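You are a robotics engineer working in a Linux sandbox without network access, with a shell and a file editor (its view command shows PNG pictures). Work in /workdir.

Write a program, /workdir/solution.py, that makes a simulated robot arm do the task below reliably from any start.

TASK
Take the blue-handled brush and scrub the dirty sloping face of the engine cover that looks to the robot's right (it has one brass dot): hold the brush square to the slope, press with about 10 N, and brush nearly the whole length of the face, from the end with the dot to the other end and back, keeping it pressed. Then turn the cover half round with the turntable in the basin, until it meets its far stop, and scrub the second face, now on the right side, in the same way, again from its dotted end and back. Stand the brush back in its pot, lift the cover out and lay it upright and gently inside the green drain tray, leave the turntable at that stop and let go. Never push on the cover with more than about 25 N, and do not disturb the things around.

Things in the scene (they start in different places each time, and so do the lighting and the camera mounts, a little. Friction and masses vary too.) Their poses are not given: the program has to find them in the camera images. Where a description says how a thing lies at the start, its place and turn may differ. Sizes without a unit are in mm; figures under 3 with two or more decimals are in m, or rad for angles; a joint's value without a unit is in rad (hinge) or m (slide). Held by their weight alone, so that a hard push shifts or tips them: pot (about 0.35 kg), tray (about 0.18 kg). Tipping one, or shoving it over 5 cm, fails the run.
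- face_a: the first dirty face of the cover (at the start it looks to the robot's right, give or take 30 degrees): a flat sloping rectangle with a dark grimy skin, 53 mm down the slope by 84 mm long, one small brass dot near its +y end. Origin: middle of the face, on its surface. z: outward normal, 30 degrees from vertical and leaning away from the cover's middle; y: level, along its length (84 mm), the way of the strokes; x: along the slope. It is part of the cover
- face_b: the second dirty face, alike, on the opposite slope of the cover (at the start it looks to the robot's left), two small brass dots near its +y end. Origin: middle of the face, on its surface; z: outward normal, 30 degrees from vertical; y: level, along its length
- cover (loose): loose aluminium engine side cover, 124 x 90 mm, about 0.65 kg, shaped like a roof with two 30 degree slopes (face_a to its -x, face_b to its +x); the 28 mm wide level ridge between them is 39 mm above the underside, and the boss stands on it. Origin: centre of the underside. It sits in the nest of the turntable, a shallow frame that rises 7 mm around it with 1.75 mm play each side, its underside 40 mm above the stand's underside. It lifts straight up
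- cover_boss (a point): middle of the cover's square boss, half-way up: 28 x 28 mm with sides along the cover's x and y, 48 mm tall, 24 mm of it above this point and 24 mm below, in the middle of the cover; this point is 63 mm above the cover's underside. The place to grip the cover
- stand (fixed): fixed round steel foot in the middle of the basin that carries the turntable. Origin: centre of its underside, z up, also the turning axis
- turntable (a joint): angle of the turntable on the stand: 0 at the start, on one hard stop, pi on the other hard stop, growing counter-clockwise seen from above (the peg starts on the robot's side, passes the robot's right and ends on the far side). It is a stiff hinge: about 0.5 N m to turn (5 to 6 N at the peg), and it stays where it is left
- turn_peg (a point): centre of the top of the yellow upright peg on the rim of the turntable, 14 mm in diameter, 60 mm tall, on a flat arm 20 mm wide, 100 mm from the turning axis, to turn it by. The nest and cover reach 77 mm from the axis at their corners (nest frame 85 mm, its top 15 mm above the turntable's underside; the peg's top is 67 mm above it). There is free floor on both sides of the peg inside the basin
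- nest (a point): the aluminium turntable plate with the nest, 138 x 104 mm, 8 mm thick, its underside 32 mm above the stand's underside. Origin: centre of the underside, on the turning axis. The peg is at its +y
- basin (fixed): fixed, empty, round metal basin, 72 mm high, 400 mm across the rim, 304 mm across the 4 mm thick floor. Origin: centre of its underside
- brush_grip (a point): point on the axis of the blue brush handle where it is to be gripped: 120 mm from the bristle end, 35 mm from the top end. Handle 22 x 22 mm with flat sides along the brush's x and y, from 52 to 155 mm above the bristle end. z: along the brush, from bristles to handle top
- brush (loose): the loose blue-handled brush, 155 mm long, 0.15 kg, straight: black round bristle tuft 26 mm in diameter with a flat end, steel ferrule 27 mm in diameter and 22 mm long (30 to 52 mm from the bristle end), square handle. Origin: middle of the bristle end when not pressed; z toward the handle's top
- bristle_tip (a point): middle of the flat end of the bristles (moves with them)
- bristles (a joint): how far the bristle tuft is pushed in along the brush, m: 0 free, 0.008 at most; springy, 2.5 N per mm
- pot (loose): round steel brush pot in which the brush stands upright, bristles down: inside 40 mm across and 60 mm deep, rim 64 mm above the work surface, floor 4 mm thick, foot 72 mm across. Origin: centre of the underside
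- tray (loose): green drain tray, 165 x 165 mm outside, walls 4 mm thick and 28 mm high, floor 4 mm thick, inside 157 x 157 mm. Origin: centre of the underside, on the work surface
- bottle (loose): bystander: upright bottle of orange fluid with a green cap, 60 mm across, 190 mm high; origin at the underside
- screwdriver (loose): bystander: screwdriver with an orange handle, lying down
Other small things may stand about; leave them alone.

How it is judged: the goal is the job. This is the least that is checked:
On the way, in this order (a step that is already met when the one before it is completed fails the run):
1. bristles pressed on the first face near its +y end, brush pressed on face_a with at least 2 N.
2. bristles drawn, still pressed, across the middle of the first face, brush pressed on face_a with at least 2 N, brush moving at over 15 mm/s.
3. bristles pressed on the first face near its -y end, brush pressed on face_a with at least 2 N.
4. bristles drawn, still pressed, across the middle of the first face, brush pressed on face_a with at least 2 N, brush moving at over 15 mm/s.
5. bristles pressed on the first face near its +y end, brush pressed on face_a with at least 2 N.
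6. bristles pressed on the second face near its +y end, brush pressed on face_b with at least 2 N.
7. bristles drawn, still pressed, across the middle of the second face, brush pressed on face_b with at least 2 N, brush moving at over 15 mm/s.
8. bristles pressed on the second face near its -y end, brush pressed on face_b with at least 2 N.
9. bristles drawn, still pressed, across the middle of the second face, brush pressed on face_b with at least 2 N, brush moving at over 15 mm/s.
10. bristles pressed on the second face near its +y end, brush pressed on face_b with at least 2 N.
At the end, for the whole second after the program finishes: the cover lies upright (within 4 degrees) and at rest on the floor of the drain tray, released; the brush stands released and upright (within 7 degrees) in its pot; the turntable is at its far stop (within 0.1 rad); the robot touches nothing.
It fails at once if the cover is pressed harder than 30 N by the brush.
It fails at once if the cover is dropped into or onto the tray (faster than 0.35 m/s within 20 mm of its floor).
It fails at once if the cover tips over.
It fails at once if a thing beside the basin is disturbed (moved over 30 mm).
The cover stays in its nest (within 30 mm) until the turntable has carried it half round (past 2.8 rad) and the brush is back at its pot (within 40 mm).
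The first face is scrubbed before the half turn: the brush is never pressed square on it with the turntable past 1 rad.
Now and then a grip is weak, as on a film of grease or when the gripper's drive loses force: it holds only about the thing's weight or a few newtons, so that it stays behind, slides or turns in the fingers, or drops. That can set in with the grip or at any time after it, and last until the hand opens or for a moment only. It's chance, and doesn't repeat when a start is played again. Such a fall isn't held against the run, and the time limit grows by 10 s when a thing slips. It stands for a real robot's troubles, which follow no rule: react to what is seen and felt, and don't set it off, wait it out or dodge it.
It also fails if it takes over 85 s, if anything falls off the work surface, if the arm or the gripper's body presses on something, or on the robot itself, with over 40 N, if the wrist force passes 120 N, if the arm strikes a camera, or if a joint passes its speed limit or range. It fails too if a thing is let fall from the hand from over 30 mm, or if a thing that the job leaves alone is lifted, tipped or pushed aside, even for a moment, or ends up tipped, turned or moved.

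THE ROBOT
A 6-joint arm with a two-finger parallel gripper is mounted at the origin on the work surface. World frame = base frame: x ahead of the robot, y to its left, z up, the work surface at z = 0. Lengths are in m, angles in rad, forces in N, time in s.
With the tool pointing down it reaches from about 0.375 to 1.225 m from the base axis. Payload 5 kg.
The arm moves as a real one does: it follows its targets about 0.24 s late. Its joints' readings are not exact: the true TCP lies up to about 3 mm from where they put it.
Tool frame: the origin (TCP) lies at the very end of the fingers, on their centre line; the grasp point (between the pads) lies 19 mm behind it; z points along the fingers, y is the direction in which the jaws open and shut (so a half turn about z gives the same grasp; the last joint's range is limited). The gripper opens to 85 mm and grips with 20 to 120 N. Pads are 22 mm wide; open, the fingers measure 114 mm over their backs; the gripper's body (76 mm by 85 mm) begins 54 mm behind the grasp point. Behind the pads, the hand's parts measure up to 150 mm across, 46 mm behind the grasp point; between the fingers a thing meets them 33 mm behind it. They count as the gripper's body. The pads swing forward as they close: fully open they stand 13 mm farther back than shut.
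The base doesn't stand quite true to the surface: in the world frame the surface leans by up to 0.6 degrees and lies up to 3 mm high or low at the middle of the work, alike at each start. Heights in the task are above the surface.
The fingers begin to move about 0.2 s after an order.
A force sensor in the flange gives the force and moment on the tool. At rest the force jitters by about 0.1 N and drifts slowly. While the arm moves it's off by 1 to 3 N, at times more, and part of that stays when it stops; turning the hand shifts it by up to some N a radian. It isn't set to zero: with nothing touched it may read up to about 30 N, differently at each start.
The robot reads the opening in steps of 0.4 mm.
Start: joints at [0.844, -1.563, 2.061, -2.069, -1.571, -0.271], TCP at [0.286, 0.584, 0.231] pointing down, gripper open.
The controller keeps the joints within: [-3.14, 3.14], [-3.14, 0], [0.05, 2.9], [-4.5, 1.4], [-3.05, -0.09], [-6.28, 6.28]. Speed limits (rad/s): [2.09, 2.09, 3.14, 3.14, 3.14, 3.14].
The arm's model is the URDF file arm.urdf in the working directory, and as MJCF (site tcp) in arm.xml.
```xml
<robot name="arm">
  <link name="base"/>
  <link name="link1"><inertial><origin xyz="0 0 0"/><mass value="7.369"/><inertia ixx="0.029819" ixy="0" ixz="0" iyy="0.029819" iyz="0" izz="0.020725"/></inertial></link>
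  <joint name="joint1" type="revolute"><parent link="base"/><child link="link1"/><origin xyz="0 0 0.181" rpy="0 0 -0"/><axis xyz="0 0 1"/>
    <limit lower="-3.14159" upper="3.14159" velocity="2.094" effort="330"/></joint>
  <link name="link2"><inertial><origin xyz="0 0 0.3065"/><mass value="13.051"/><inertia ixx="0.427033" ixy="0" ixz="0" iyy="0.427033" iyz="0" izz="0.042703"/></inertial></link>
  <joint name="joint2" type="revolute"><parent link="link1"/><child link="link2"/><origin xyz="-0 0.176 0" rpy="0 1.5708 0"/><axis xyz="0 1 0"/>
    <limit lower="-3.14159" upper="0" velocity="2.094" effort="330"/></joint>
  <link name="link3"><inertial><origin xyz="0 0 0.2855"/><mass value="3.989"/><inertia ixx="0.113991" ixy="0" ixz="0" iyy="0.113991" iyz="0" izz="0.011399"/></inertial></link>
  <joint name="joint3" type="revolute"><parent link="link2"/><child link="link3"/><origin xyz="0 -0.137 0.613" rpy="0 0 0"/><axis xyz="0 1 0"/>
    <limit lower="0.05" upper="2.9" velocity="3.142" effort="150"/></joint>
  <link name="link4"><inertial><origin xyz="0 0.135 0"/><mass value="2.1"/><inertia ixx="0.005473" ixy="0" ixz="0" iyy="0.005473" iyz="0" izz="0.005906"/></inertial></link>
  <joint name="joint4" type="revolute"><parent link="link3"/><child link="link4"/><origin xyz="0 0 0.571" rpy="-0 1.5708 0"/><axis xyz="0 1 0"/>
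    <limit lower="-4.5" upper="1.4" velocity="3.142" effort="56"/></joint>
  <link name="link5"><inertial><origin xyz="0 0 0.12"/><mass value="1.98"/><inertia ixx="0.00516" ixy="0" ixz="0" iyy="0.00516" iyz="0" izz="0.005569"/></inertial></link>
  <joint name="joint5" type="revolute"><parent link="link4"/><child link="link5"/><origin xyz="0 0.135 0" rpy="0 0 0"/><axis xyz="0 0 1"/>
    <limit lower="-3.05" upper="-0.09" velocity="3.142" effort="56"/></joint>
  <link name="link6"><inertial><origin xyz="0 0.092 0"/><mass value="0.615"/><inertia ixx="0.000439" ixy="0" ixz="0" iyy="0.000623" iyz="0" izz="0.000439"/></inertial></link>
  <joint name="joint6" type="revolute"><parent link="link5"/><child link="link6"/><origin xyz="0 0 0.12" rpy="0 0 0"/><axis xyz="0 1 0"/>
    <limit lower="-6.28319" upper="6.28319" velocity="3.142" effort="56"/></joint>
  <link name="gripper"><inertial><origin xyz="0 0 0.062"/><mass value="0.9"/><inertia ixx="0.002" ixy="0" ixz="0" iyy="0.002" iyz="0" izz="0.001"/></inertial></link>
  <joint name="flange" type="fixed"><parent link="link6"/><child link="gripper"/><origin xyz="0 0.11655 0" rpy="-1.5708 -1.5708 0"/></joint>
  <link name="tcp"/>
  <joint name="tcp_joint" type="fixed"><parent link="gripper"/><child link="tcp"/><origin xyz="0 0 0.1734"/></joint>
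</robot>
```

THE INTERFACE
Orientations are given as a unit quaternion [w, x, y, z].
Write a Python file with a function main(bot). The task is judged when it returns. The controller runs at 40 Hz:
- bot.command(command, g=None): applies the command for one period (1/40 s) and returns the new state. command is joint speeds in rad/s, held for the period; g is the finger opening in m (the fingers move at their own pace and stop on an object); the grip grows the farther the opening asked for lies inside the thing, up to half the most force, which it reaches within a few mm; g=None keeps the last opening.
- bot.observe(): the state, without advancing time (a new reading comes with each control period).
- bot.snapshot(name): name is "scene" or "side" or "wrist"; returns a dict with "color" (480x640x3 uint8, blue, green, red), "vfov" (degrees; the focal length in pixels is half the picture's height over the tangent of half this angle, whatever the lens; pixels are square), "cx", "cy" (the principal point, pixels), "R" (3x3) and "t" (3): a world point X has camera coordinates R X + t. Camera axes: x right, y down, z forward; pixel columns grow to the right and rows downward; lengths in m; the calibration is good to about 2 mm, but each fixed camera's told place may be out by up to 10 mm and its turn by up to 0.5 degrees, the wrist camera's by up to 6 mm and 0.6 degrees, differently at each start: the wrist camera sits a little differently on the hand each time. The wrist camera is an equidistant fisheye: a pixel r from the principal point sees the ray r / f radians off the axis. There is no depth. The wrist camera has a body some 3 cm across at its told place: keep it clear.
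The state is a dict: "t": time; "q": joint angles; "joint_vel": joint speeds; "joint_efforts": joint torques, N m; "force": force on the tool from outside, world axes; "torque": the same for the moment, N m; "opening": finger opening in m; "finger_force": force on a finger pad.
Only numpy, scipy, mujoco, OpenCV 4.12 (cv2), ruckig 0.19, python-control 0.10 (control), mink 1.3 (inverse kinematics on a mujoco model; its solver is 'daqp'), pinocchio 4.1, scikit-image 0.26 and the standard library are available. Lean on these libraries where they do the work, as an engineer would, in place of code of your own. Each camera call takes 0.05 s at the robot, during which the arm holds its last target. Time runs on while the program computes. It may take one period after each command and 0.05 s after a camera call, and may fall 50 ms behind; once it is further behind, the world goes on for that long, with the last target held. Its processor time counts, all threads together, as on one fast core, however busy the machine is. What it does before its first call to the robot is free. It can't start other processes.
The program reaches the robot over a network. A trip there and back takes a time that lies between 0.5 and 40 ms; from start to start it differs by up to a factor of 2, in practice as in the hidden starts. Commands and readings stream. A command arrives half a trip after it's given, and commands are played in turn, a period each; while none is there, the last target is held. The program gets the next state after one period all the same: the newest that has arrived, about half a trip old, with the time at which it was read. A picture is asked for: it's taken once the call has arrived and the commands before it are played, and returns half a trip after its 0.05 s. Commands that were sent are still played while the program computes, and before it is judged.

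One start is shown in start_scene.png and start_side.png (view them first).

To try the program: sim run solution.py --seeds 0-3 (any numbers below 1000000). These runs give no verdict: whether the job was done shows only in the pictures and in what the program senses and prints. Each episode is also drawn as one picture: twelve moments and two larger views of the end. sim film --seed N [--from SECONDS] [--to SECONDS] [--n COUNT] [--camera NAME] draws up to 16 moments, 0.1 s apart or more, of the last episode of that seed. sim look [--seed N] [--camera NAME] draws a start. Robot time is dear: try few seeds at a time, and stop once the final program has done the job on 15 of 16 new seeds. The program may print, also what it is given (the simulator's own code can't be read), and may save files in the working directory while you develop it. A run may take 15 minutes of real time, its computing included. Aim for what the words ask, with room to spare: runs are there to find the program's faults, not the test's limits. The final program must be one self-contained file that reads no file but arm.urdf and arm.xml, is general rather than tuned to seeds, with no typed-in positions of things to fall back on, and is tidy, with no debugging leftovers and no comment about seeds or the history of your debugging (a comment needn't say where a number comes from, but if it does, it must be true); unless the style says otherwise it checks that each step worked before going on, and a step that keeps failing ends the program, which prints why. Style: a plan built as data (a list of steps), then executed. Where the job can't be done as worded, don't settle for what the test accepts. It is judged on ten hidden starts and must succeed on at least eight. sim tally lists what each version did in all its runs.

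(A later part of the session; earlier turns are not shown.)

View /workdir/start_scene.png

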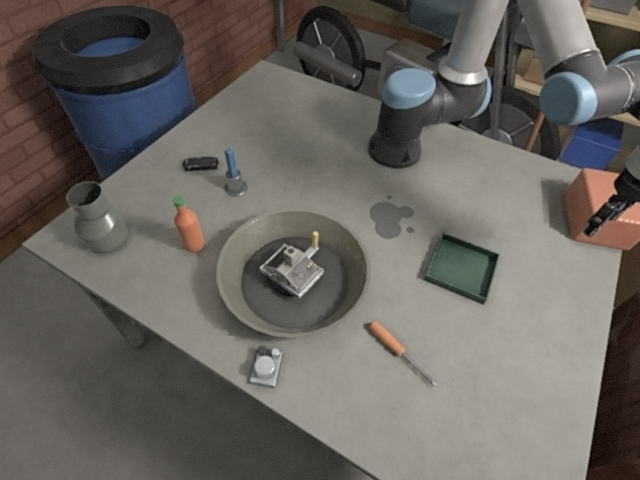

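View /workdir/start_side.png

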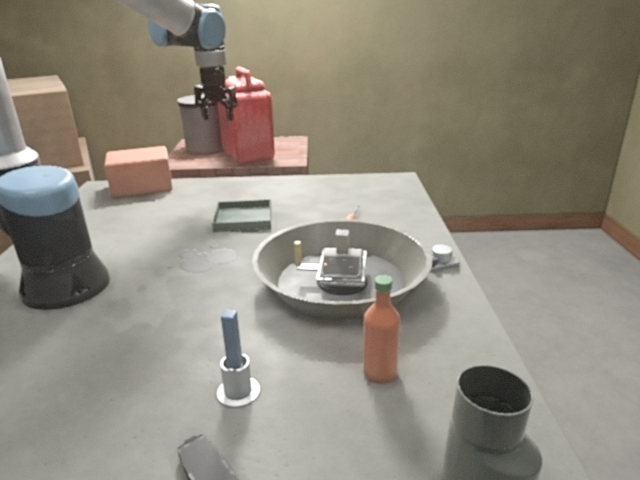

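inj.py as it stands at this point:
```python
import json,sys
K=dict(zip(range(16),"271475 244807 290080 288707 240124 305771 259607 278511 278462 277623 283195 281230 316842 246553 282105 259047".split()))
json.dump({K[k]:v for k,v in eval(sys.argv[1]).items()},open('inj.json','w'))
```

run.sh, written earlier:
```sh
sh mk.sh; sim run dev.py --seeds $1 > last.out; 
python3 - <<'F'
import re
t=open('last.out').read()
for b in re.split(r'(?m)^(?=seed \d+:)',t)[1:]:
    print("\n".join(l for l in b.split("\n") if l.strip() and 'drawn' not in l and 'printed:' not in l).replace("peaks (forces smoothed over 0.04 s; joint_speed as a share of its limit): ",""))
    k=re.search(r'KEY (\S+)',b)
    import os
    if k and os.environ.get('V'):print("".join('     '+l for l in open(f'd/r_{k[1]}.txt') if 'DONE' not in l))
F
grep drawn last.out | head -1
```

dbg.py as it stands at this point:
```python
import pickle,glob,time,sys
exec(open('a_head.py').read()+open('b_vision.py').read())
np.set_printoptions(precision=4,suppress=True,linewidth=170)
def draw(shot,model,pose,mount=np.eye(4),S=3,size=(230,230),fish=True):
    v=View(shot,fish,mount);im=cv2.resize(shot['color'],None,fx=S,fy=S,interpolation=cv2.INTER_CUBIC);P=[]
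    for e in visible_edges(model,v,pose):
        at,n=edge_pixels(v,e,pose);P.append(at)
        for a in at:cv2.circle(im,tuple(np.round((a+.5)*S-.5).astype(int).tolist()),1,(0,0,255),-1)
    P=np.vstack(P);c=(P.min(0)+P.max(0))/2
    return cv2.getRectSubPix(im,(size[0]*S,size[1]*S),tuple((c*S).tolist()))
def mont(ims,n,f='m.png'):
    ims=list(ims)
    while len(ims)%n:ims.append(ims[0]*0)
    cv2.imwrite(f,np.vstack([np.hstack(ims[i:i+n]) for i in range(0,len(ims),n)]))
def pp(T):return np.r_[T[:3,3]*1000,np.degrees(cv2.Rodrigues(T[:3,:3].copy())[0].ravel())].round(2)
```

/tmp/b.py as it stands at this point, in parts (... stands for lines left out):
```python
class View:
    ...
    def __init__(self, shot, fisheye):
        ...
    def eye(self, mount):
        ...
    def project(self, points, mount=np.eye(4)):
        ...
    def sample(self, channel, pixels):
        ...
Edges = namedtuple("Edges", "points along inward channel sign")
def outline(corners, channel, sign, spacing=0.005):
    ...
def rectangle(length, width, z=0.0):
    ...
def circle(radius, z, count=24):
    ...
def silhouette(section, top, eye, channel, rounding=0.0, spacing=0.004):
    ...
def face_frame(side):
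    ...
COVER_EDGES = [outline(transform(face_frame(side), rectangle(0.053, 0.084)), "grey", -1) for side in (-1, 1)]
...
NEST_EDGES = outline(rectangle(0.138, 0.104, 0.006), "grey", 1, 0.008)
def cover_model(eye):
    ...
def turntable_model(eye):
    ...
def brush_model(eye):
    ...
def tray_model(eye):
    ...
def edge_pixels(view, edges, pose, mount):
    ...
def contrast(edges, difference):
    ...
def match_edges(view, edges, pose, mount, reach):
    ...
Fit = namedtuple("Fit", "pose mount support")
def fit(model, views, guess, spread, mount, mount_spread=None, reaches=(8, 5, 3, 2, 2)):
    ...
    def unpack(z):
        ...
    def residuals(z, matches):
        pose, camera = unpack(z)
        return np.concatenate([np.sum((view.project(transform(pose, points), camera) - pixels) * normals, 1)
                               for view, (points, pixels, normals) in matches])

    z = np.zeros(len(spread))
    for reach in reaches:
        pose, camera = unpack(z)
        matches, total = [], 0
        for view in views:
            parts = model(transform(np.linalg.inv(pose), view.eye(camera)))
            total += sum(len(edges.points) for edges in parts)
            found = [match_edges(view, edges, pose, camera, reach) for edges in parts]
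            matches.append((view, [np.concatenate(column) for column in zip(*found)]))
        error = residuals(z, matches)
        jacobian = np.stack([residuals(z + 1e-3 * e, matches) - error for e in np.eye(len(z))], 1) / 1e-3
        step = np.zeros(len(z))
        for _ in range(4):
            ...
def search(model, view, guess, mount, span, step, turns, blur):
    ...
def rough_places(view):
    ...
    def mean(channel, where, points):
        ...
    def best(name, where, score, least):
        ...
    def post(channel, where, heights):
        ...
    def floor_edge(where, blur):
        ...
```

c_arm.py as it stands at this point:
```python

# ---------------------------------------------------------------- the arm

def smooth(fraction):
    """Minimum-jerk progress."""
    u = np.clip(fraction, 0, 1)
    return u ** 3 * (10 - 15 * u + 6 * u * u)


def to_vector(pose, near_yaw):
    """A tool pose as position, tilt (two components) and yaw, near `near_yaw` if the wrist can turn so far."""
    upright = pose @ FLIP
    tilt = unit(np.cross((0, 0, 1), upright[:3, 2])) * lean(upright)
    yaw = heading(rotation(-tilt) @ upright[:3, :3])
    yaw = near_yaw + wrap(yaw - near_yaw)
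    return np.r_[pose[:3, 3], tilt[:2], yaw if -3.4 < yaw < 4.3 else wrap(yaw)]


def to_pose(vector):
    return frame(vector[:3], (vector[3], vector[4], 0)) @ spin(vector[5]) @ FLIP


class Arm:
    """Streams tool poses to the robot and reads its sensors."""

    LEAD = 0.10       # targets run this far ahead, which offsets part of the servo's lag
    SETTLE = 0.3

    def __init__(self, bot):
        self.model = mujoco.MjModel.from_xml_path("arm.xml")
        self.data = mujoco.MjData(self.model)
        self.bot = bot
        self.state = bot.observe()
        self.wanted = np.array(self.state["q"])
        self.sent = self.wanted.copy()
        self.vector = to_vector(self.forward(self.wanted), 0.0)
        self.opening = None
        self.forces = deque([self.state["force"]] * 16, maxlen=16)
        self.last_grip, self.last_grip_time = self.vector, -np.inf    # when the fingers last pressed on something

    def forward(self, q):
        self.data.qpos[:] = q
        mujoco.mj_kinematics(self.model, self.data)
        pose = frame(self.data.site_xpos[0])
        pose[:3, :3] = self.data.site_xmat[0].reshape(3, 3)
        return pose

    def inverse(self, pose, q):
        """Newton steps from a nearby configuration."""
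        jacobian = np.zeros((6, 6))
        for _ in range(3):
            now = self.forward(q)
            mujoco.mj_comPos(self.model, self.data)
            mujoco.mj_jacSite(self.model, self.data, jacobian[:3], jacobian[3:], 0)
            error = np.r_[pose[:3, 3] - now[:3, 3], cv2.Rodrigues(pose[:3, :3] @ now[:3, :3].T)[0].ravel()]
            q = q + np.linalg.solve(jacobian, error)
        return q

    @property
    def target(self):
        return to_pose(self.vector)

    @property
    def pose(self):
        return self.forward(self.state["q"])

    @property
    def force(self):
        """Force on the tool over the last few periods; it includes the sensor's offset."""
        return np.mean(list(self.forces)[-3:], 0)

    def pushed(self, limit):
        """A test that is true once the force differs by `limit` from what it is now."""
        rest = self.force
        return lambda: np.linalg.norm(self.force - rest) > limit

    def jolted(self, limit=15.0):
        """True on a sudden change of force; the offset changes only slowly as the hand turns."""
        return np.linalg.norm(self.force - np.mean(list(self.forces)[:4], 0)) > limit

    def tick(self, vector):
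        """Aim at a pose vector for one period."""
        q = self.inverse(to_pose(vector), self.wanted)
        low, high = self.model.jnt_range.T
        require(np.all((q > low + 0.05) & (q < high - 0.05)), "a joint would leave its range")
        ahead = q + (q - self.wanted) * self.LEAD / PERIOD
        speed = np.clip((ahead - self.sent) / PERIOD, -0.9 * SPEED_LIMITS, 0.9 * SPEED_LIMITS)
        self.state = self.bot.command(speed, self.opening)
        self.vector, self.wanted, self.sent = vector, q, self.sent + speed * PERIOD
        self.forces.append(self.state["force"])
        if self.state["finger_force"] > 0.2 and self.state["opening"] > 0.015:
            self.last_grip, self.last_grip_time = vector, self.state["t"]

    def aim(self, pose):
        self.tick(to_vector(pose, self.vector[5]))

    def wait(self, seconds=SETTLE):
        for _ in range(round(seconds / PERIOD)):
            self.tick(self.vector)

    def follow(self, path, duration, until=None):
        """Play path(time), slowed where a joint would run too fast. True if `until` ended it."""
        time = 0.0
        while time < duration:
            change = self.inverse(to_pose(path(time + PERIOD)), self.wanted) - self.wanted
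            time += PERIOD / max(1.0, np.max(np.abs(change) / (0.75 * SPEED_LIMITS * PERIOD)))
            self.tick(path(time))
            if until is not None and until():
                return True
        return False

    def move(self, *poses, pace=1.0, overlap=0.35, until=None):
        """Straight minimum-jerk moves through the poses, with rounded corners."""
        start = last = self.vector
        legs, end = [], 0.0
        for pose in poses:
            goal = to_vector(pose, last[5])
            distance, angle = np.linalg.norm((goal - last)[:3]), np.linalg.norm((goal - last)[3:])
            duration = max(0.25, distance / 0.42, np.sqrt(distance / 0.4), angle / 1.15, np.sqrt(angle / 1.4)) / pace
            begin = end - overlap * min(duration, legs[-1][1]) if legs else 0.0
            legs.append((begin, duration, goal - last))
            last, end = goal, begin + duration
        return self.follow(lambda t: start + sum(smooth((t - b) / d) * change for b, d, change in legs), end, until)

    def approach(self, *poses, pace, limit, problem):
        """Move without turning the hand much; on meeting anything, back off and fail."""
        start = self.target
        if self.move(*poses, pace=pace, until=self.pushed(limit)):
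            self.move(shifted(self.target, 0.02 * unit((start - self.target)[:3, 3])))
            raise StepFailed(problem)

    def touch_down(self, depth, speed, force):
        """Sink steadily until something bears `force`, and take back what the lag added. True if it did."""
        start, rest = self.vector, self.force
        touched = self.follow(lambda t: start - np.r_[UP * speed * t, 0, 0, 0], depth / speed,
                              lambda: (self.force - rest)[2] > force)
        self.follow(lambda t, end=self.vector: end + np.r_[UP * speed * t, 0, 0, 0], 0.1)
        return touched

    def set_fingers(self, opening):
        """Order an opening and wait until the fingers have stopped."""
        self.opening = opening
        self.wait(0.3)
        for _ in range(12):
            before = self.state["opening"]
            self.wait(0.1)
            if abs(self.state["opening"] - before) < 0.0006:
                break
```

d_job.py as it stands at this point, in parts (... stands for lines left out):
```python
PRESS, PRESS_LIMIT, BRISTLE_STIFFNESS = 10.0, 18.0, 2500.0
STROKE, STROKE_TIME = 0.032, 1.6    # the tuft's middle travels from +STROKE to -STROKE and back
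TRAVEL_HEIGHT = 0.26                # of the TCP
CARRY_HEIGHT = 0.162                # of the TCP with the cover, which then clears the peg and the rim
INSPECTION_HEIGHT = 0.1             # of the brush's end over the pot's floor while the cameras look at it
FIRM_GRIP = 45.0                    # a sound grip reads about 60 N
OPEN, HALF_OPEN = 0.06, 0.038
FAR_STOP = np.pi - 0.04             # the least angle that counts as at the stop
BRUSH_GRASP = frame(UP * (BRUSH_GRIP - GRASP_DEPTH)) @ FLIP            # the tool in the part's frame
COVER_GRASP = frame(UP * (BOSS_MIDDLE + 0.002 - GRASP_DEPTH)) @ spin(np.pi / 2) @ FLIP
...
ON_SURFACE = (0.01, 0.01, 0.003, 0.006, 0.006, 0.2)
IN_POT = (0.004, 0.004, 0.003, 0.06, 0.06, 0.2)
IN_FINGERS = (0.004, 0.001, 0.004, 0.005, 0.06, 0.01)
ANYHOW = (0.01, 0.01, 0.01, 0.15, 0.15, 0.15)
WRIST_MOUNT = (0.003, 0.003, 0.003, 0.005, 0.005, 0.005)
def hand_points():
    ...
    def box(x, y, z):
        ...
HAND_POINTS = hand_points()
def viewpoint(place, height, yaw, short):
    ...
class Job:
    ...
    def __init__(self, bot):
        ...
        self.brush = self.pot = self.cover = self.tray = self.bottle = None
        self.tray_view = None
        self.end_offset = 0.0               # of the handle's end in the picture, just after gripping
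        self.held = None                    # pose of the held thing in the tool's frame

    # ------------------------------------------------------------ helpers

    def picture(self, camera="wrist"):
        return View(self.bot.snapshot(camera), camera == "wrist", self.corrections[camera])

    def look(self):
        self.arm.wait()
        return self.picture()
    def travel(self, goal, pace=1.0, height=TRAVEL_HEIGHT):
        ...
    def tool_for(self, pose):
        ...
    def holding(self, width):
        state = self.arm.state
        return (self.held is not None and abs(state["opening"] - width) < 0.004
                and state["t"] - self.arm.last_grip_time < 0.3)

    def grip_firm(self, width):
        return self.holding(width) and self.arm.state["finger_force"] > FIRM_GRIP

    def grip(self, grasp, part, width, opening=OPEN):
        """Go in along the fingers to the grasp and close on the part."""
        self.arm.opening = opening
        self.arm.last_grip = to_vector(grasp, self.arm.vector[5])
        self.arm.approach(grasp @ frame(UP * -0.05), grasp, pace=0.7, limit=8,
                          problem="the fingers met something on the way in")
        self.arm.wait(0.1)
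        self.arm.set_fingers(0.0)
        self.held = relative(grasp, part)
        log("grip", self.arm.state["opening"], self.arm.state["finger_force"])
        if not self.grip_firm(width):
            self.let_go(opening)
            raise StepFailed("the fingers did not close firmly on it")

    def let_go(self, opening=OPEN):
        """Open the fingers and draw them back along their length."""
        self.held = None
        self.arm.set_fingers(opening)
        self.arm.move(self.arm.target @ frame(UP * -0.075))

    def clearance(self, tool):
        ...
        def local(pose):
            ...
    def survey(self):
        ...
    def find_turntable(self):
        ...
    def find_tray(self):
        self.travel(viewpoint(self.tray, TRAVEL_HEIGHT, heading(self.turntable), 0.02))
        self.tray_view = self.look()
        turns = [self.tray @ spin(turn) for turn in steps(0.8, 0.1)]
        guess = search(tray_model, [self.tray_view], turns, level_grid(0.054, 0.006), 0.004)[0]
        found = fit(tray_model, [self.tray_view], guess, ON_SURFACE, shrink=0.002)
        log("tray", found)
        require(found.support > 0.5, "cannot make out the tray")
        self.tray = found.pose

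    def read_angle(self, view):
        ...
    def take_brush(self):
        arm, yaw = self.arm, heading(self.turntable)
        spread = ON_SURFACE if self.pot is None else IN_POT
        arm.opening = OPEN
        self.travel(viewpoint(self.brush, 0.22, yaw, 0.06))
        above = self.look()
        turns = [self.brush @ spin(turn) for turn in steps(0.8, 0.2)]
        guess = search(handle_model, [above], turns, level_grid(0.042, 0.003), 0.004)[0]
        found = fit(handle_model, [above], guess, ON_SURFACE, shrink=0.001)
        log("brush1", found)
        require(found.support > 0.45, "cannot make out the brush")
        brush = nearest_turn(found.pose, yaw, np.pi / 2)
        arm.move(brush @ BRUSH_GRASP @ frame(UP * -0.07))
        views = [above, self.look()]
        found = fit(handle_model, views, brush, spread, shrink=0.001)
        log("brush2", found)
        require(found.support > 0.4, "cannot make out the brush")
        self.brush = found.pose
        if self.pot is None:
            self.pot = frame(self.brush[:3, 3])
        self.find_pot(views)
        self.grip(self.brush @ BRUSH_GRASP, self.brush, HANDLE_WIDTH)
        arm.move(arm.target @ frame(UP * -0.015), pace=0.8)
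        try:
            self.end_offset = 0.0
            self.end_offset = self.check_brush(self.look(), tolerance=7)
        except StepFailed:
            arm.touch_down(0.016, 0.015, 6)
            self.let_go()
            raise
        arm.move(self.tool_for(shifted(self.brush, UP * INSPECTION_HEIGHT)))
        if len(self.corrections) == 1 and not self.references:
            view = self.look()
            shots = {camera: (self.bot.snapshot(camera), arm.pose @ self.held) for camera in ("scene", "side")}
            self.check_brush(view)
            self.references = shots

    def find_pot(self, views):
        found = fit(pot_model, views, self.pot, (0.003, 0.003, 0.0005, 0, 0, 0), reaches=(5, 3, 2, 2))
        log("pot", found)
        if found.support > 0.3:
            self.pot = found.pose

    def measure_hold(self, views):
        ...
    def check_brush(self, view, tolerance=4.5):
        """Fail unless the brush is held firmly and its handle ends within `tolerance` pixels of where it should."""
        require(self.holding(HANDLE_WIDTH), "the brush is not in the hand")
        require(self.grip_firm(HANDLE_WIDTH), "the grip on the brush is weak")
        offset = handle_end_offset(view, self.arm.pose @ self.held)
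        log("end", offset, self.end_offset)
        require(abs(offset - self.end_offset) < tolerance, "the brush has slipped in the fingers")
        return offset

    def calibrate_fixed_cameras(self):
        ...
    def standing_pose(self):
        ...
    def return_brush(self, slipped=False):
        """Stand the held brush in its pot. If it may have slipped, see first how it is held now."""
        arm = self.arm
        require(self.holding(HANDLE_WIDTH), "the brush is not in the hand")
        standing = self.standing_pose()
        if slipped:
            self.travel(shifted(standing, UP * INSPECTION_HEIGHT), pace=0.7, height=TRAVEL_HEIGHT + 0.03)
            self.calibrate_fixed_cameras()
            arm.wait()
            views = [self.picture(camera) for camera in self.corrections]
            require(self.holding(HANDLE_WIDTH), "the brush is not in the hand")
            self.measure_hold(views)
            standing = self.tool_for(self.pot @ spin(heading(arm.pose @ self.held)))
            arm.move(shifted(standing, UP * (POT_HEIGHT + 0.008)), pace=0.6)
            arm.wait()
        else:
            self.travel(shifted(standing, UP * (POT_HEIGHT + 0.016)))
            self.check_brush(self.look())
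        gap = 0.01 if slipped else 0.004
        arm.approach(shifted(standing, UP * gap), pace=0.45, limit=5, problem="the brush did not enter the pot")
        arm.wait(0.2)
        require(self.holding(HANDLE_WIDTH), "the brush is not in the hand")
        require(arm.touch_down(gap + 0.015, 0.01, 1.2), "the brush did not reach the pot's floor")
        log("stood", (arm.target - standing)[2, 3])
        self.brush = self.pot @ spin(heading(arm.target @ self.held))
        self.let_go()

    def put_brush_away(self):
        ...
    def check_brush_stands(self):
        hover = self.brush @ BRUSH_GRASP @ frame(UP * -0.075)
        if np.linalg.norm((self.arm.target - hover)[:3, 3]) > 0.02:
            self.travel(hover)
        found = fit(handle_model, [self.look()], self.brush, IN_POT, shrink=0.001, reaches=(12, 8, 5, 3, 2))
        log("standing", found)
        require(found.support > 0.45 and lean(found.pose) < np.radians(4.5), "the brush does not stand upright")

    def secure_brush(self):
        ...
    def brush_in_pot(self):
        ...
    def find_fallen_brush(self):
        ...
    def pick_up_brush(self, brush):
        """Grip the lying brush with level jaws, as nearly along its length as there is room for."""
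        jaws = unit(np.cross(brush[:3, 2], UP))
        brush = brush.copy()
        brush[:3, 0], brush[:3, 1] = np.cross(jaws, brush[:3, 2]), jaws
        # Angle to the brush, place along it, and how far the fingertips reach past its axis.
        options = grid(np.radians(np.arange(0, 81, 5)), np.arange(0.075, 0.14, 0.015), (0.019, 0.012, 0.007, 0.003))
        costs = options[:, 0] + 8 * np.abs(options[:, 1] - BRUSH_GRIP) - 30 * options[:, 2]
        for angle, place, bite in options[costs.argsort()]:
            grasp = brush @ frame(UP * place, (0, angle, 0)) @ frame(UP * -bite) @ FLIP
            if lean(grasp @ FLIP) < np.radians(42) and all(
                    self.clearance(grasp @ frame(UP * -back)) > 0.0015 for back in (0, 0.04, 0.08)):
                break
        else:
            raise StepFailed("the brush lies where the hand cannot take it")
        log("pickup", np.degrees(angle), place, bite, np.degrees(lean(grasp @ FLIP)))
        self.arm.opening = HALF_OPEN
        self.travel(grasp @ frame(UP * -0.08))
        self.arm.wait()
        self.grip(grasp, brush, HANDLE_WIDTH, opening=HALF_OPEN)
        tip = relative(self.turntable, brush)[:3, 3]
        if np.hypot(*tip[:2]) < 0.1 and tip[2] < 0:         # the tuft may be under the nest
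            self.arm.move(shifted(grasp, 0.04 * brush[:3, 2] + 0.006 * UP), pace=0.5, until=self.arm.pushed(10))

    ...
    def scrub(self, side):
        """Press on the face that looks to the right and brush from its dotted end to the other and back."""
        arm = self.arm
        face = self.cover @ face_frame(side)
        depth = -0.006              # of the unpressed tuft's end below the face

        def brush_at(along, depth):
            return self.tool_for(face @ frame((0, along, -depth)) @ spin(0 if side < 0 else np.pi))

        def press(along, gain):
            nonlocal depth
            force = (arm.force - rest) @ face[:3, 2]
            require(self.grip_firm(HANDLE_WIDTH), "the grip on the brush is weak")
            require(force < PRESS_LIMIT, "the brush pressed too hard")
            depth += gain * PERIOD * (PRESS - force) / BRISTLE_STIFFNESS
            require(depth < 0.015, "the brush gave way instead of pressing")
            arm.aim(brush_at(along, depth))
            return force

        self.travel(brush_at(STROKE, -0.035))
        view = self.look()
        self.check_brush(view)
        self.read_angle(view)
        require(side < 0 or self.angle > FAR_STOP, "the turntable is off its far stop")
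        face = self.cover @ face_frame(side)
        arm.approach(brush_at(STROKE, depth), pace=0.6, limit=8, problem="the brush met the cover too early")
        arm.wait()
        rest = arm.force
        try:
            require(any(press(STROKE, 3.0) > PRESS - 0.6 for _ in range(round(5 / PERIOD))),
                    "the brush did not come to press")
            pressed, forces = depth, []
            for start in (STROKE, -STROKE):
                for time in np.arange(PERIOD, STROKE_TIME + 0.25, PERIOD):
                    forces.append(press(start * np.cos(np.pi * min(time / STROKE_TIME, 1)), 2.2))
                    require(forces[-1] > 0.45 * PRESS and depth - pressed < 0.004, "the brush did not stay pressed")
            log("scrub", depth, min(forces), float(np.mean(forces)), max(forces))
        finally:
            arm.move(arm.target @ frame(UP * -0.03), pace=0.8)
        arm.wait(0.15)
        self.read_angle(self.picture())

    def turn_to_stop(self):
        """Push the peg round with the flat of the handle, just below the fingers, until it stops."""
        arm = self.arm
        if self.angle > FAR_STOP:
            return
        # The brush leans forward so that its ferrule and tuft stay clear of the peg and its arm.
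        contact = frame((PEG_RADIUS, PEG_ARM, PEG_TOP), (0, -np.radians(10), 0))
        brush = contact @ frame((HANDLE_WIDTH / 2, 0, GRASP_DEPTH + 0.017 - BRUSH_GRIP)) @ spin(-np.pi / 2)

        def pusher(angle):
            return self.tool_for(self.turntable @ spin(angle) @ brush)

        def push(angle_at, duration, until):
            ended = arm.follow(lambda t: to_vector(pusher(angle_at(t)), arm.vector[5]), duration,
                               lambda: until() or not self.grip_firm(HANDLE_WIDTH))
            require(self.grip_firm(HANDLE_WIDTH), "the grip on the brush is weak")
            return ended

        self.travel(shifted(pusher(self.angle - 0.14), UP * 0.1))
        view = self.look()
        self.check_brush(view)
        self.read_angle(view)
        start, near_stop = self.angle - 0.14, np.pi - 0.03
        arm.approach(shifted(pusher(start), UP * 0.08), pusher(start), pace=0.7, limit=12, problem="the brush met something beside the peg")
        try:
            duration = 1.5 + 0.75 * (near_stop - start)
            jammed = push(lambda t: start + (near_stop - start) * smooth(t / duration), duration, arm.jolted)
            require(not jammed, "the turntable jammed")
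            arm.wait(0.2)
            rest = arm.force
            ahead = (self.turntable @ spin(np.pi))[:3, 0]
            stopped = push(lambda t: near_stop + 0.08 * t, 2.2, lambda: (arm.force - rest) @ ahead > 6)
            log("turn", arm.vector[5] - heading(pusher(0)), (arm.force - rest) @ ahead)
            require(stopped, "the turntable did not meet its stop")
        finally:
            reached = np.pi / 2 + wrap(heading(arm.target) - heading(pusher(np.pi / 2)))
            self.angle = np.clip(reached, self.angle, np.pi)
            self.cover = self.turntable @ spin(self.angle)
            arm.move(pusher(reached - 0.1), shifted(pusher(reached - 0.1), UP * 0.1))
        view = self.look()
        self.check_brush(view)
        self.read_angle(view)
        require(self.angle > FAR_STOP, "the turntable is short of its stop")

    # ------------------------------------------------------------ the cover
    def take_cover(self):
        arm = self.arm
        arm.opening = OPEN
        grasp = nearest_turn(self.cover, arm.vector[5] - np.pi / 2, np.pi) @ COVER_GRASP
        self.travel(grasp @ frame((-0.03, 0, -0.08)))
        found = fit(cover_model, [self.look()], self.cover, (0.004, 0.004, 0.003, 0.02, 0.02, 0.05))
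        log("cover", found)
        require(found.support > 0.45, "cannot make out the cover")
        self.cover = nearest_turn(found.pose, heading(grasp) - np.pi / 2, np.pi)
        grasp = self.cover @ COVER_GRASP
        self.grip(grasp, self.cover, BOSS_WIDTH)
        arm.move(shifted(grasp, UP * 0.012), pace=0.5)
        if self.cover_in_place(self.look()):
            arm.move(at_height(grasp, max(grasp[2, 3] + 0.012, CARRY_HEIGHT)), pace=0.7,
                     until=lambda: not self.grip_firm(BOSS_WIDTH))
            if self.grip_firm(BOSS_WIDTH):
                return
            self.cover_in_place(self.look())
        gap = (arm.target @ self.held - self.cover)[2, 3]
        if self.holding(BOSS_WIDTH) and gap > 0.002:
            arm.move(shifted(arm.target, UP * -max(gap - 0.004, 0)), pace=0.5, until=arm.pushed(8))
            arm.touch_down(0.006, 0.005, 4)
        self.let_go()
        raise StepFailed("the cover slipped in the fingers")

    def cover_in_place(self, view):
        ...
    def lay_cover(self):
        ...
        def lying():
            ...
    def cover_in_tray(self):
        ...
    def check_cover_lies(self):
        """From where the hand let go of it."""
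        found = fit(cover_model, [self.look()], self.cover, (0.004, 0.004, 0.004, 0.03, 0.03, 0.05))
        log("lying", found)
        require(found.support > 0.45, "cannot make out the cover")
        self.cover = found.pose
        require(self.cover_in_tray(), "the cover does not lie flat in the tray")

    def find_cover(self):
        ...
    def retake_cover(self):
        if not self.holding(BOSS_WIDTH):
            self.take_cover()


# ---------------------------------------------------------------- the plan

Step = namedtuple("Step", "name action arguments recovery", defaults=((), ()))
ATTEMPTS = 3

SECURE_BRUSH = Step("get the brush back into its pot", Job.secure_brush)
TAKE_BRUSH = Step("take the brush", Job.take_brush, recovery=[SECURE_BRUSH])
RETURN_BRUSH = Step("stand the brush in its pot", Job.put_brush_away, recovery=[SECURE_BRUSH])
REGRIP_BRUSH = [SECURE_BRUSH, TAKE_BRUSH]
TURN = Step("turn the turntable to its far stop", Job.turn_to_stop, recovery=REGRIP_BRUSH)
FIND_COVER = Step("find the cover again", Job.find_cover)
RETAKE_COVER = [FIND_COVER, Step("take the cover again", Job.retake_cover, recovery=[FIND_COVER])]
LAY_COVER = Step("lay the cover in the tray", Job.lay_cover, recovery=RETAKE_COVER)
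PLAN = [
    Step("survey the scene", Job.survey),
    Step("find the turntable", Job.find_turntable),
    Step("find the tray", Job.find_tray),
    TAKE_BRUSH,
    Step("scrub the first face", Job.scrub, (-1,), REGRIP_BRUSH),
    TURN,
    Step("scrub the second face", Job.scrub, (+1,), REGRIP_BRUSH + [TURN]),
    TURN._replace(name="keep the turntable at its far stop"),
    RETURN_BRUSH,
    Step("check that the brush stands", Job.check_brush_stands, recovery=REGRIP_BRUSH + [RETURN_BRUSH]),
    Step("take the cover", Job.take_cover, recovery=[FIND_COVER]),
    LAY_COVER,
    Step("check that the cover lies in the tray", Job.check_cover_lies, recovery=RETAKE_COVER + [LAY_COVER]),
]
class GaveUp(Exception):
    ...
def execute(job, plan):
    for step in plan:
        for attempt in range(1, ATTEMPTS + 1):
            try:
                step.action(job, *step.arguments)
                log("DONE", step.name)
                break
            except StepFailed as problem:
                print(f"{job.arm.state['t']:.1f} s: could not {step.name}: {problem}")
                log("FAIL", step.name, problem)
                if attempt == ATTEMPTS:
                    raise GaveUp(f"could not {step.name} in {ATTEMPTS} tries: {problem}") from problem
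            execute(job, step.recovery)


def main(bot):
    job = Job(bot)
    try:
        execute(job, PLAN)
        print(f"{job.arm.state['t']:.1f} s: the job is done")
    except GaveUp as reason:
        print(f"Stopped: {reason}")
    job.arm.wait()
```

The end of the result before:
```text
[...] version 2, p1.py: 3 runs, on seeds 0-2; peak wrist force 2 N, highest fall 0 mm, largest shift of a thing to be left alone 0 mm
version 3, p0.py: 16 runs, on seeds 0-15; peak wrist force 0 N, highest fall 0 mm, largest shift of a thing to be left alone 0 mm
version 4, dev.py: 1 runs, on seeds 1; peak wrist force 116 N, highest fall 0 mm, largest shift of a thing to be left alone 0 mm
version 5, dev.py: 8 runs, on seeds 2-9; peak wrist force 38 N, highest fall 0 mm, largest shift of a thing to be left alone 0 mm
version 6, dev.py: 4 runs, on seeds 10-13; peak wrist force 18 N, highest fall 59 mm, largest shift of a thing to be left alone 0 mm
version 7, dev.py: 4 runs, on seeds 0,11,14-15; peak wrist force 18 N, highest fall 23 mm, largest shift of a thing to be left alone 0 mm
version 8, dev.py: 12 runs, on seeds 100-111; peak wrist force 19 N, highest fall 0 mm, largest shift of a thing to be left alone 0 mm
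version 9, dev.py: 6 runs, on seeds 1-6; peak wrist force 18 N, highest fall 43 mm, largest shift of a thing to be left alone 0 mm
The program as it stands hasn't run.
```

```bash
cd /workdir; python3 - <<'E'
def R(a,b,n=1):
    global s
    assert s.count(a)>=1,a
    s=s.replace(a,b)
def S(a,b,new):
    global s
    i=s.index(a);j=s.index(b,i);s=s[:i]+new+s[j:]
s=open('b_vision.py').read()
R("        score = 0\n","        score = np.zeros(len(offsets))\n")
R('''            matches.append((view, [np.concatenate(column) for column in zip(*found)]))
''','''            if found:
                matches.append((view, [np.concatenate(column) for column in zip(*found)]))
        if not matches:
            return Fit(pose, correction, 0.0)
''')
open('b_vision.py','w').write(s)
s=open('c_arm.py').read()
R('''        self.last_grip, self.last_grip_time = self.vector, -np.inf    # when the fingers last pressed on something
''','''        self.last_grip = self.vector        # where and when the fingers last pressed on something
        self.last_grip_time = -np.inf
        self.weakest_grip = 0.0             # least finger force since it was last reset
''')
R('''        if self.state["finger_force"] > 0.2''','''        self.weakest_grip = min(self.weakest_grip, self.state["finger_force"])
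        if self.state["finger_force"] > 0.2''')
open('c_arm.py','w').write(s)
s=open('d_job.py').read()
S('''    def grip(self, grasp''','''    def let_go''','''    def require_sound_grip(self):
        """Fail if the grip on the brush has faltered since the brush was last seen in place."""
        require(self.holding(HANDLE_WIDTH) and self.arm.weakest_grip > FIRM_GRIP, "the grip on the brush gave way")

    def reach(self, grasp):
        """Go in along the open fingers."""
        self.arm.last_grip = to_vector(grasp, self.arm.vector[5])
        self.arm.approach(grasp @ frame(UP * -0.05), grasp, pace=0.7, limit=8,
                          problem="the fingers met something on the way in")
        self.arm.wait(0.1)

    def close_on(self, part, width):
        opening = self.arm.opening
        self.arm.set_fingers(0.0)
        self.held = relative(self.arm.target, part)
        log("grip", self.arm.state["opening"], self.arm.state["finger_force"])
        if not self.grip_firm(width):
            self.let_go(opening)
            raise StepFailed("the fingers did not close firmly on it")

''')
S('''        self.grip(self.brush @ BRUSH_GRASP''','''        arm.move(self.tool_for(shifted(self.brush, UP * INSP''','''        grasp = self.brush @ BRUSH_GRASP
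        self.reach(grasp)
        if not any(self.try_lifting_brush(grasp) for _ in range(3)):
            self.let_go()
            raise StepFailed("the brush keeps slipping")
''')
R('''    def find_pot(self''','''    def try_lifting_brush(self, grasp):
        """Grip it and lift it a little within its pot. If it slips, set it down and open the fingers."""
        arm = self.arm
        self.close_on(self.brush, HANDLE_WIDTH)
        arm.move(grasp @ frame(UP * -0.015), pace=0.8)
        try:
            self.end_offset = 0.0
            self.end_offset = self.check_brush(self.look(), tolerance=7)
            return True
        except StepFailed as problem:
            self.report(f"{problem}; gripping it anew")
        arm.touch_down(0.015, 0.02, 6)
        arm.set_fingers(HALF_OPEN)
        arm.move(grasp)
        return False

    def find_pot(self''')
R('''        require(abs(offset - self.end_offset) < tolerance, "the brush has slipped in the fingers")
''','''        require(abs(offset - self.end_offset) < tolerance, "the brush has slipped in the fingers")
        self.arm.weakest_grip = self.arm.state["finger_force"]
''')
R("        self.grip(grasp, brush, HANDLE_WIDTH, opening=HALF_OPEN)\n","        self.reach(grasp)\n        self.close_on(brush, HANDLE_WIDTH)\n")
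R("        self.grip(grasp, self.cover, BOSS_WIDTH)\n","        self.reach(grasp)\n        self.close_on(self.cover, BOSS_WIDTH)\n")
R('''            require(self.grip_firm(HANDLE_WIDTH), "the grip on the brush is weak")
            require(force''','''            self.require_sound_grip()
            require(force''')
R('''            require(self.grip_firm(HANDLE_WIDTH), "the grip on the brush is weak")
            return ended''','''            self.require_sound_grip()
            return ended''')
R("depth = -0.006  ","depth = -0.008  ")
R('''        arm.wait(0.15)
        self.read_angle(self.picture())
''','''        view = self.look()
        self.check_brush(view)
        self.read_angle(view)
        self.report(f"scrubbed with {np.mean(forces):.1f} N ({min(forces):.1f} to {max(forces):.1f} N)")
''')
R('''        require(self.angle > FAR_STOP, "the turntable is short of its stop")
''','''        require(self.angle > FAR_STOP, "the turntable is short of its stop")
        self.report(f"the turntable met its stop at {self.angle:.2f} rad")
''')
R('''"the brush does not stand upright")
''','''"the brush does not stand upright")
        self.report(f"the brush stands in its pot, {np.degrees(lean(found.pose)):.1f} degrees off upright")
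''')
R('''"the cover does not lie flat in the tray")
''','''"the cover does not lie flat in the tray")
        self.report(f"the cover lies in the tray, {np.degrees(lean(found.pose)):.1f} degrees off level")
''')
R('''    def picture(self, camera''','''    def report(self, message):
        print(f"{self.arm.state['t']:.1f} s: {message}")

    def picture(self, camera''')
R('''print(f"{job.arm.state['t']:.1f} s: could not {step.name}: {problem}")''','''job.report(f"could not {step.name}: {problem}")''')
R('''print(f"{job.arm.state['t']:.1f} s: the job is done")''','job.report("the job is done")')
R('print(f"Stopped: {reason}")','job.report(f"stopped: {reason}")')
R("ATTEMPTS = 3","ATTEMPTS = 4")
R('''        arm.wait(0.2)
        require(self.holding(HANDLE_WIDTH), "the brush is not in the hand")
        require(arm.touch_down(gap + 0.015, 0.01, 1.2), "the brush did not reach the pot's floor")''','''        arm.wait(0.2)
        require(self.holding(HANDLE_WIDTH), "the brush is not in the hand")
        touched = arm.touch_down(gap + 0.015, 0.01, 1.2)
        require(touched or not self.grip_firm(HANDLE_WIDTH), "the brush did not reach the pot's floor")''')
open('d_job.py','w').write(s)
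E
python3 inj.py '{3:("find the tray",5.45,.0219,99), 5:("turn the turntable to its far stop",1.9,.0221,.25),6:("scrub the second face",1.3,.03,99),7:("take the brush",0.5,.03,99),8:("scrub the first face",4.5,.0219,99),9:("find the tray",4.4,.0221,99)}'; V=1 sh run.sh 3,5-9 | grep -v -e brush1 -e bottle -e angle -e 'tray[2 ]' -e ' end ' -e heldcover -e ' grip 0' -e ' pot \[' -e scrubbed
```

```text
seed 3: ran (65.52 s, 0.22 s of it while the program computed)
  {'wrist_N': 17.43, 'joint_speed': 0.75}
    11.5 s: could not take the brush: the grip on the brush is weak
    40.2 s: the turntable met its stop at 3.16 rad
    53.9 s: the brush stands in its pot, 1.1 degrees off upright
    63.8 s: the cover lies in the tray, 0.5 degrees off level
    63.8 s: the job is done
    KEY 288707_2
     3.7 turntable [540.5  34.4  46.8   0.4  -0.4  93.1] s=0.91 m=[ 0.1  0.3 -0.3 -0.  -0.2 -0. ]
     8.6 brush2 [ 474.4 -298.     1.3   -0.1   -0.3  120.8] s=0.68
     11.1 INJECT ['find the tray', 5.45, 0.0219, 99]
     11.5 FAIL take the brush the grip on the brush is weak
     13.4 held [ 1.5 -0.7  4.5  0.1 -0.4 -0.1] s=0.77
     16.1 stood 0.00425
     19.3 brush2 [ 468.8 -298.4    0.5    0.8    0.1  120.9] s=0.84
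     30.5 scrub 0.008721 8.753 9.891 10.89
     39.2 turn 3.18 6.734
     48.4 scrub 0.008616 6.387 9.49 10.61
     52.6 stood -0.001
     53.9 standing [ 470.6 -296.2    1.1    1.3   -0.3  121.7] s=0.68
     55.7 cover [538.3  36.2  46.9   0.5   0.3 -86.7] s=0.98
     62.5 laid 0.006625 True
     63.8 lying [367.3 444.6  10.1   0.4  -0.4  82.9] s=0.90

seed 5: stopped at 95.01 s: out of time (95.01 s, 0.77 s of it while the program computed)
  {'wrist_N': 82.84, 'joint_speed': 0.75}
    10.5 s: the grip on the brush is weak; gripping it anew
    16.3 s: could not scrub the first face: the brush has slipped in the fingers
    27.9 s: the grip on the brush is weak; gripping it anew
    49.1 s: the turntable met its stop at 3.15 rad
    52.3 s: could not scrub the second face: the grip on the brush gave way
    60.0 s: could not get the brush back into its pot: the hand ran into something
    60.3 s: could not get the brush back into its pot: the hand ran into something
    89.4 s: the brush stands in its pot, 1.1 degrees off upright
    d, self.opening)
                     ~~~~~~~~~~~~~~~~^^^^^^^^^^^^^^^^^^^^^
      File "/workdir/dev.py", line 1282, in command
        st = s.b.command(c, g); _R['log'].append((st, c, g)); return st
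    Over: ended
    WEAK (10.2, 47.323282957077026) (52.3, 0.0)
    KEY 305771_2
     3.9 turntable [664.6 -14.8  41.2   0.4  -0.3  77.5] s=0.93 m=[ 1.6 -3.1 -0.7  0.2 -0.  -0. ]
     8.4 brush2 [361.7 304.6   1.7  -0.1  -0.2 105.2] s=0.68
     16.3 FAIL scrub the first face the brush has slipped in the fingers
     18.7 fixed side [ -9. -12.   0.] 0.8333
     18.7 fixed scene [-4. -6.  0.] 0.5577
     19.0 held [-8.1 -0.2 -2.2  0.   2.9 -0.1] s=0.71
     22.7 stood -0.00225
     25.8 brush2 [365.8 302.5   1.   -0.9  -0.9 104.6] s=0.79
     39.4 scrub 0.008614 9.15 9.877 10.99
     48.1 turn 3.178 7.274
     51.0 INJECT ['turn the turntable to its far stop', 1.9, 0.0221, 0.25]
     52.3 FAIL scrub the second face the grip on the brush gave way
     55.8 fallen [693.  -82.1   4.1  42.8  41.2 -71.1] s=0.72 [ 0.07 -0.82  0.57]
     55.8 pickup 55 0.105 0.019 0.2787
     60.0 FAIL get the brush back into its pot the hand ran into something
     60.3 FAIL get the brush back into its pot the hand ran into something
     64.6 held [-20.7  -0.4   5.5  -0.1  10.3   0.1] s=0.54
     67.9 stood 0.003
     72.5 brush2 [365.8 303.    1.4  -0.5  -1.2  48.1] s=0.78
     83.4 scrub 0.007996 8.996 9.957 10.64
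     88.1 stood -0.001
     89.4 standing [361.3 303.8   2.    1.1   0.   50.7] s=0.84
     91.3 cover [ 663.3  -12.9   41.3    0.3    0.4 -102.4] s=0.91
     Traceback (most recent call last):
       File "/workdir/dev.py", line 1289, in main
         try: _main(_Bot(bot))
              ~~~~~^^^^^^^^^^^
       File "/workdir/dev.py", line 1254, in main
         execute(job, PLAN)
         ~~~~~~~^^^^^^^^^^^
       File "/workdir/dev.py", line 1240, in execute
         step.action(job, *step.arguments)
         ~~~~~~~~~~~^^^^^^^^^^^^^^^^^^^^^^
       File "/workdir/dev.py", line 1142, in lay_cover
         blocked = arm.move(*rise, above, shifted(lying(), UP * 0.04), pace=0.7, overlap=0.25, until=arm.jolted)
       File "/workdir/dev.py", line 574, in move
         return self.follow(lambda t: start + sum(smooth((t - b) / d) * change for b, d, change in legs), end, until)
                ~~~~~~~~~~~^^^^^^^^^^^^^^^^^^^^^^^^^^^^^^^^^^^^^^^^^^^^^^^^^^^^^^^^^^^^^^^^^^^^^^^^^^^^^^^^^^^^^^^^^^
       File "/workdir/dev.py", line 558, in follow
         self.tick(path(time))
         ~~~~~~~~~^^^^^^^^^^^^
       File "/workdir/dev.py", line 538, in tick
         self.state = self.bot.command(speed, self.opening)
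                      ~~~~~~~~~~~~~~~~^^^^^^^^^^^^^^^^^^^^^
       File "/workdir/dev.py", line 1282, in command
         st = s.b.command(c, g); _R['log'].append((st, c, g)); return st
     Over: ended
     

seed 6: ran (75.8 s, 0.68 s of it while the program computed)
  {'wrist_N': 16.66, 'joint_speed': 0.75}
    30.8 s: the turntable met its stop at 3.16 rad
    42.2 s: could not stand the brush in its pot: the brush is not in the hand
    63.4 s: the brush stands in its pot, 1.3 degrees off upright
    74.1 s: the cover lies in the tray, 0.6 degrees off level
    74.1 s: the job is done
    KEY 259607_2
     4.0 turntable [ 555.8 -124.4   47.5    0.4   -0.2   82.5] s=0.94 m=[ 1.7  0.6 -0.  -0.1 -0.1 -0. ]
     9.3 brush2 [491.  407.9   6.2   0.2  -0.  110.6] s=0.70
     21.1 scrub 0.009631 8.23 9.655 10.9
     29.9 turn 3.184 6.705
     39.1 scrub 0.009574 6.631 9.526 10.87
     41.1 INJECT ['scrub the second face', 1.3, 0.03, 99]
     42.2 FAIL stand the brush in its pot the brush is not in the hand
     43.4 inpot 0.0797
     50.0 fallen [478.4 475.9  21.7 -70.7  72.9  66.2] s=0.95 [ 0.03  1.   -0.07]
     50.0 pickup 60 0.12 0.003 33.76
     57.1 fixed side [ 4.  1. -0.] 0.5
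     57.1 fixed scene [0. 0. 0.] 0.5192
     57.4 held [-19.2  -0.6   4.2   0.   10.9   0.1] s=0.47
     60.8 stood 0.00125
     63.4 standing [493.8 409.3   5.9  -1.3  -0.5 -41.9] s=0.57
     65.5 cover [ 554.3 -122.6   47.1    0.4    0.6  -97.4] s=0.93
     72.8 laid 0.003125 True
     74.1 lying [ 484.7 -419.2    5.1    0.3    0.6  -92.1] s=0.92

seed 7: ran (32.47 s, 1.63 s of it while the program computed)
  {'wrist_N': 4.18, 'joint_speed': 0.75}
    13.6 s: could not scrub the first face: the brush is not in the hand
    17.2 s: could not get the brush back into its pot: cannot make out how the brush lies
    21.6 s: could not get the brush back into its pot: cannot make out how the brush lies
    25.9 s: could not get the brush back into its pot: cannot make out how the brush lies
    30.3 s: could not get the brush back into its pot: cannot make out how the brush lies
    30.3 s: stopped: could not get the brush back into its pot in 4 tries: cannot make out how the brush lies
    KEY 278511_1
     3.9 turntable [626.8 -68.4  44.8   0.3  -0.3  75. ] s=0.93 m=[-1.6  0.6  0.1 -0.2 -0.  -0. ]
     9.0 brush2 [ 420.7 -266.6    0.7    0.1   -0.1   55. ] s=0.72
     12.5 INJECT ['take the brush', 0.5, 0.03, 99]
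     13.6 FAIL scrub the first face the brush is not in the hand
     17.2 fallen [ 544.8 -266.1  132.5  104.1 -121.   -62.6] s=0.23 [-0.55  0.42 -0.72]
     17.2 FAIL get the brush back into its pot cannot make out how the brush lies
     21.6 fallen [ 548.2 -263.3  126.5 -150.    49.8   61.4] s=0.22 [-0.58  0.37 -0.72]
     21.6 FAIL get the brush back into its pot cannot make out how the brush lies
     25.9 fallen [ 436.7 -167.9  -35.6   20.6   35.3  -29.4] s=0.20 [ 0.45 -0.46  0.76]
     25.9 FAIL get the brush back into its pot cannot make out how the brush lies
     30.3 fallen [ 581.9 -227.6   18.3  -61.5   -2.6  154.8] s=0.21 [-0.68  0.06  0.73]
     30.3 FAIL get the brush back into its pot cannot make out how the brush lies

seed 8: ran (71.35 s, 0.24 s of it while the program computed)
  {'wrist_N': 17.32, 'joint_speed': 0.74}
    25.4 s: could not turn the turntable to its far stop: the grip on the brush gave way
    45.4 s: the turntable met its stop at 3.15 rad
    59.1 s: the brush stands in its pot, 0.8 degrees off upright
    69.7 s: the cover lies in the tray, 1.0 degrees off level
    69.7 s: the job is done
    KEY 278462_1
     3.6 turntable [553.   47.4  46.    0.2  -0.5 103.3] s=0.94 m=[-1.5  1.6  0.2 -0.1  0.1  0. ]
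     8.6 brush2 [ 465.6 -252.3    0.5    0.2   -0.   141.9] s=0.73
     19.4 scrub 0.008334 8.254 9.613 10.94
     24.5 INJECT ['scrub the first face', 4.5, 0.0219, 99]
     25.4 FAIL turn the turntable to its far stop the grip on the brush gave way
     27.7 fixed side [ -6. -26.  -0.] 0.3077
     27.7 fixed scene [-3.  8. -0.] 0.6058
     28.0 held [ 0.8  0.7  2.1  0.  -1.1 -0. ] s=0.55
     31.2 stood 0.00175
     34.6 brush2 [ 471.8 -250.3   -0.4   -0.7   -1.1  142.6] s=0.67
     44.4 turn 3.193 6.303
     53.6 scrub 0.009718 7.064 9.507 10.77
     57.8 stood -0.00125
     59.1 standing [ 466.8 -248.6    0.4    0.4   -1.   143.3] s=0.75
     60.9 cover [550.3  48.7  45.2   0.8   0.7 -76.3] s=0.93
     68.3 laid 0.00225 True
     69.7 lying [387.7 351.8   7.8   0.9  -0.7  94.8] s=0.92

seed 9: ran (59.34 s, 0.13 s of it while the program computed)
  {'wrist_N': 16.24, 'joint_speed': 0.75}
    10.7 s: the grip on the brush is weak; gripping it anew
    32.4 s: the turntable met its stop at 3.15 rad
    46.7 s: the brush stands in its pot, 0.6 degrees off upright
    57.7 s: the cover lies in the tray, 0.5 degrees off level
    57.7 s: the job is done
    KEY 277623_1
6 run
     4.0 turntable [639.5 -58.5  44.8   0.2  -0.6 103.2] s=0.92 m=[ 2.   0.5 -0.2  0.2  0.1  0. ]
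     8.6 brush2 [491.2 257.    4.1   0.1  -0.  122. ] s=0.72
     10.5 INJECT ['find the tray', 4.4, 0.0221, 99]
     22.6 scrub 0.008491 8.761 9.835 11.13
     31.4 turn 3.183 7.246
     40.9 scrub 0.00864 9.053 9.886 10.5
     45.3 stood -0.0005
     46.7 standing [490.4 256.1   4.1   0.3  -0.6 123.3] s=0.85
     48.6 cover [637.3 -57.4  44.6   0.5   0.4 -76.8] s=0.97
     56.3 laid 0.000625 True
     57.7 lying [ 422.6 -300.9    4.     0.5   -0.3   98.4] s=0.95

seed 3 drawn, picture: /workdir/pics/film_61_3.png
```

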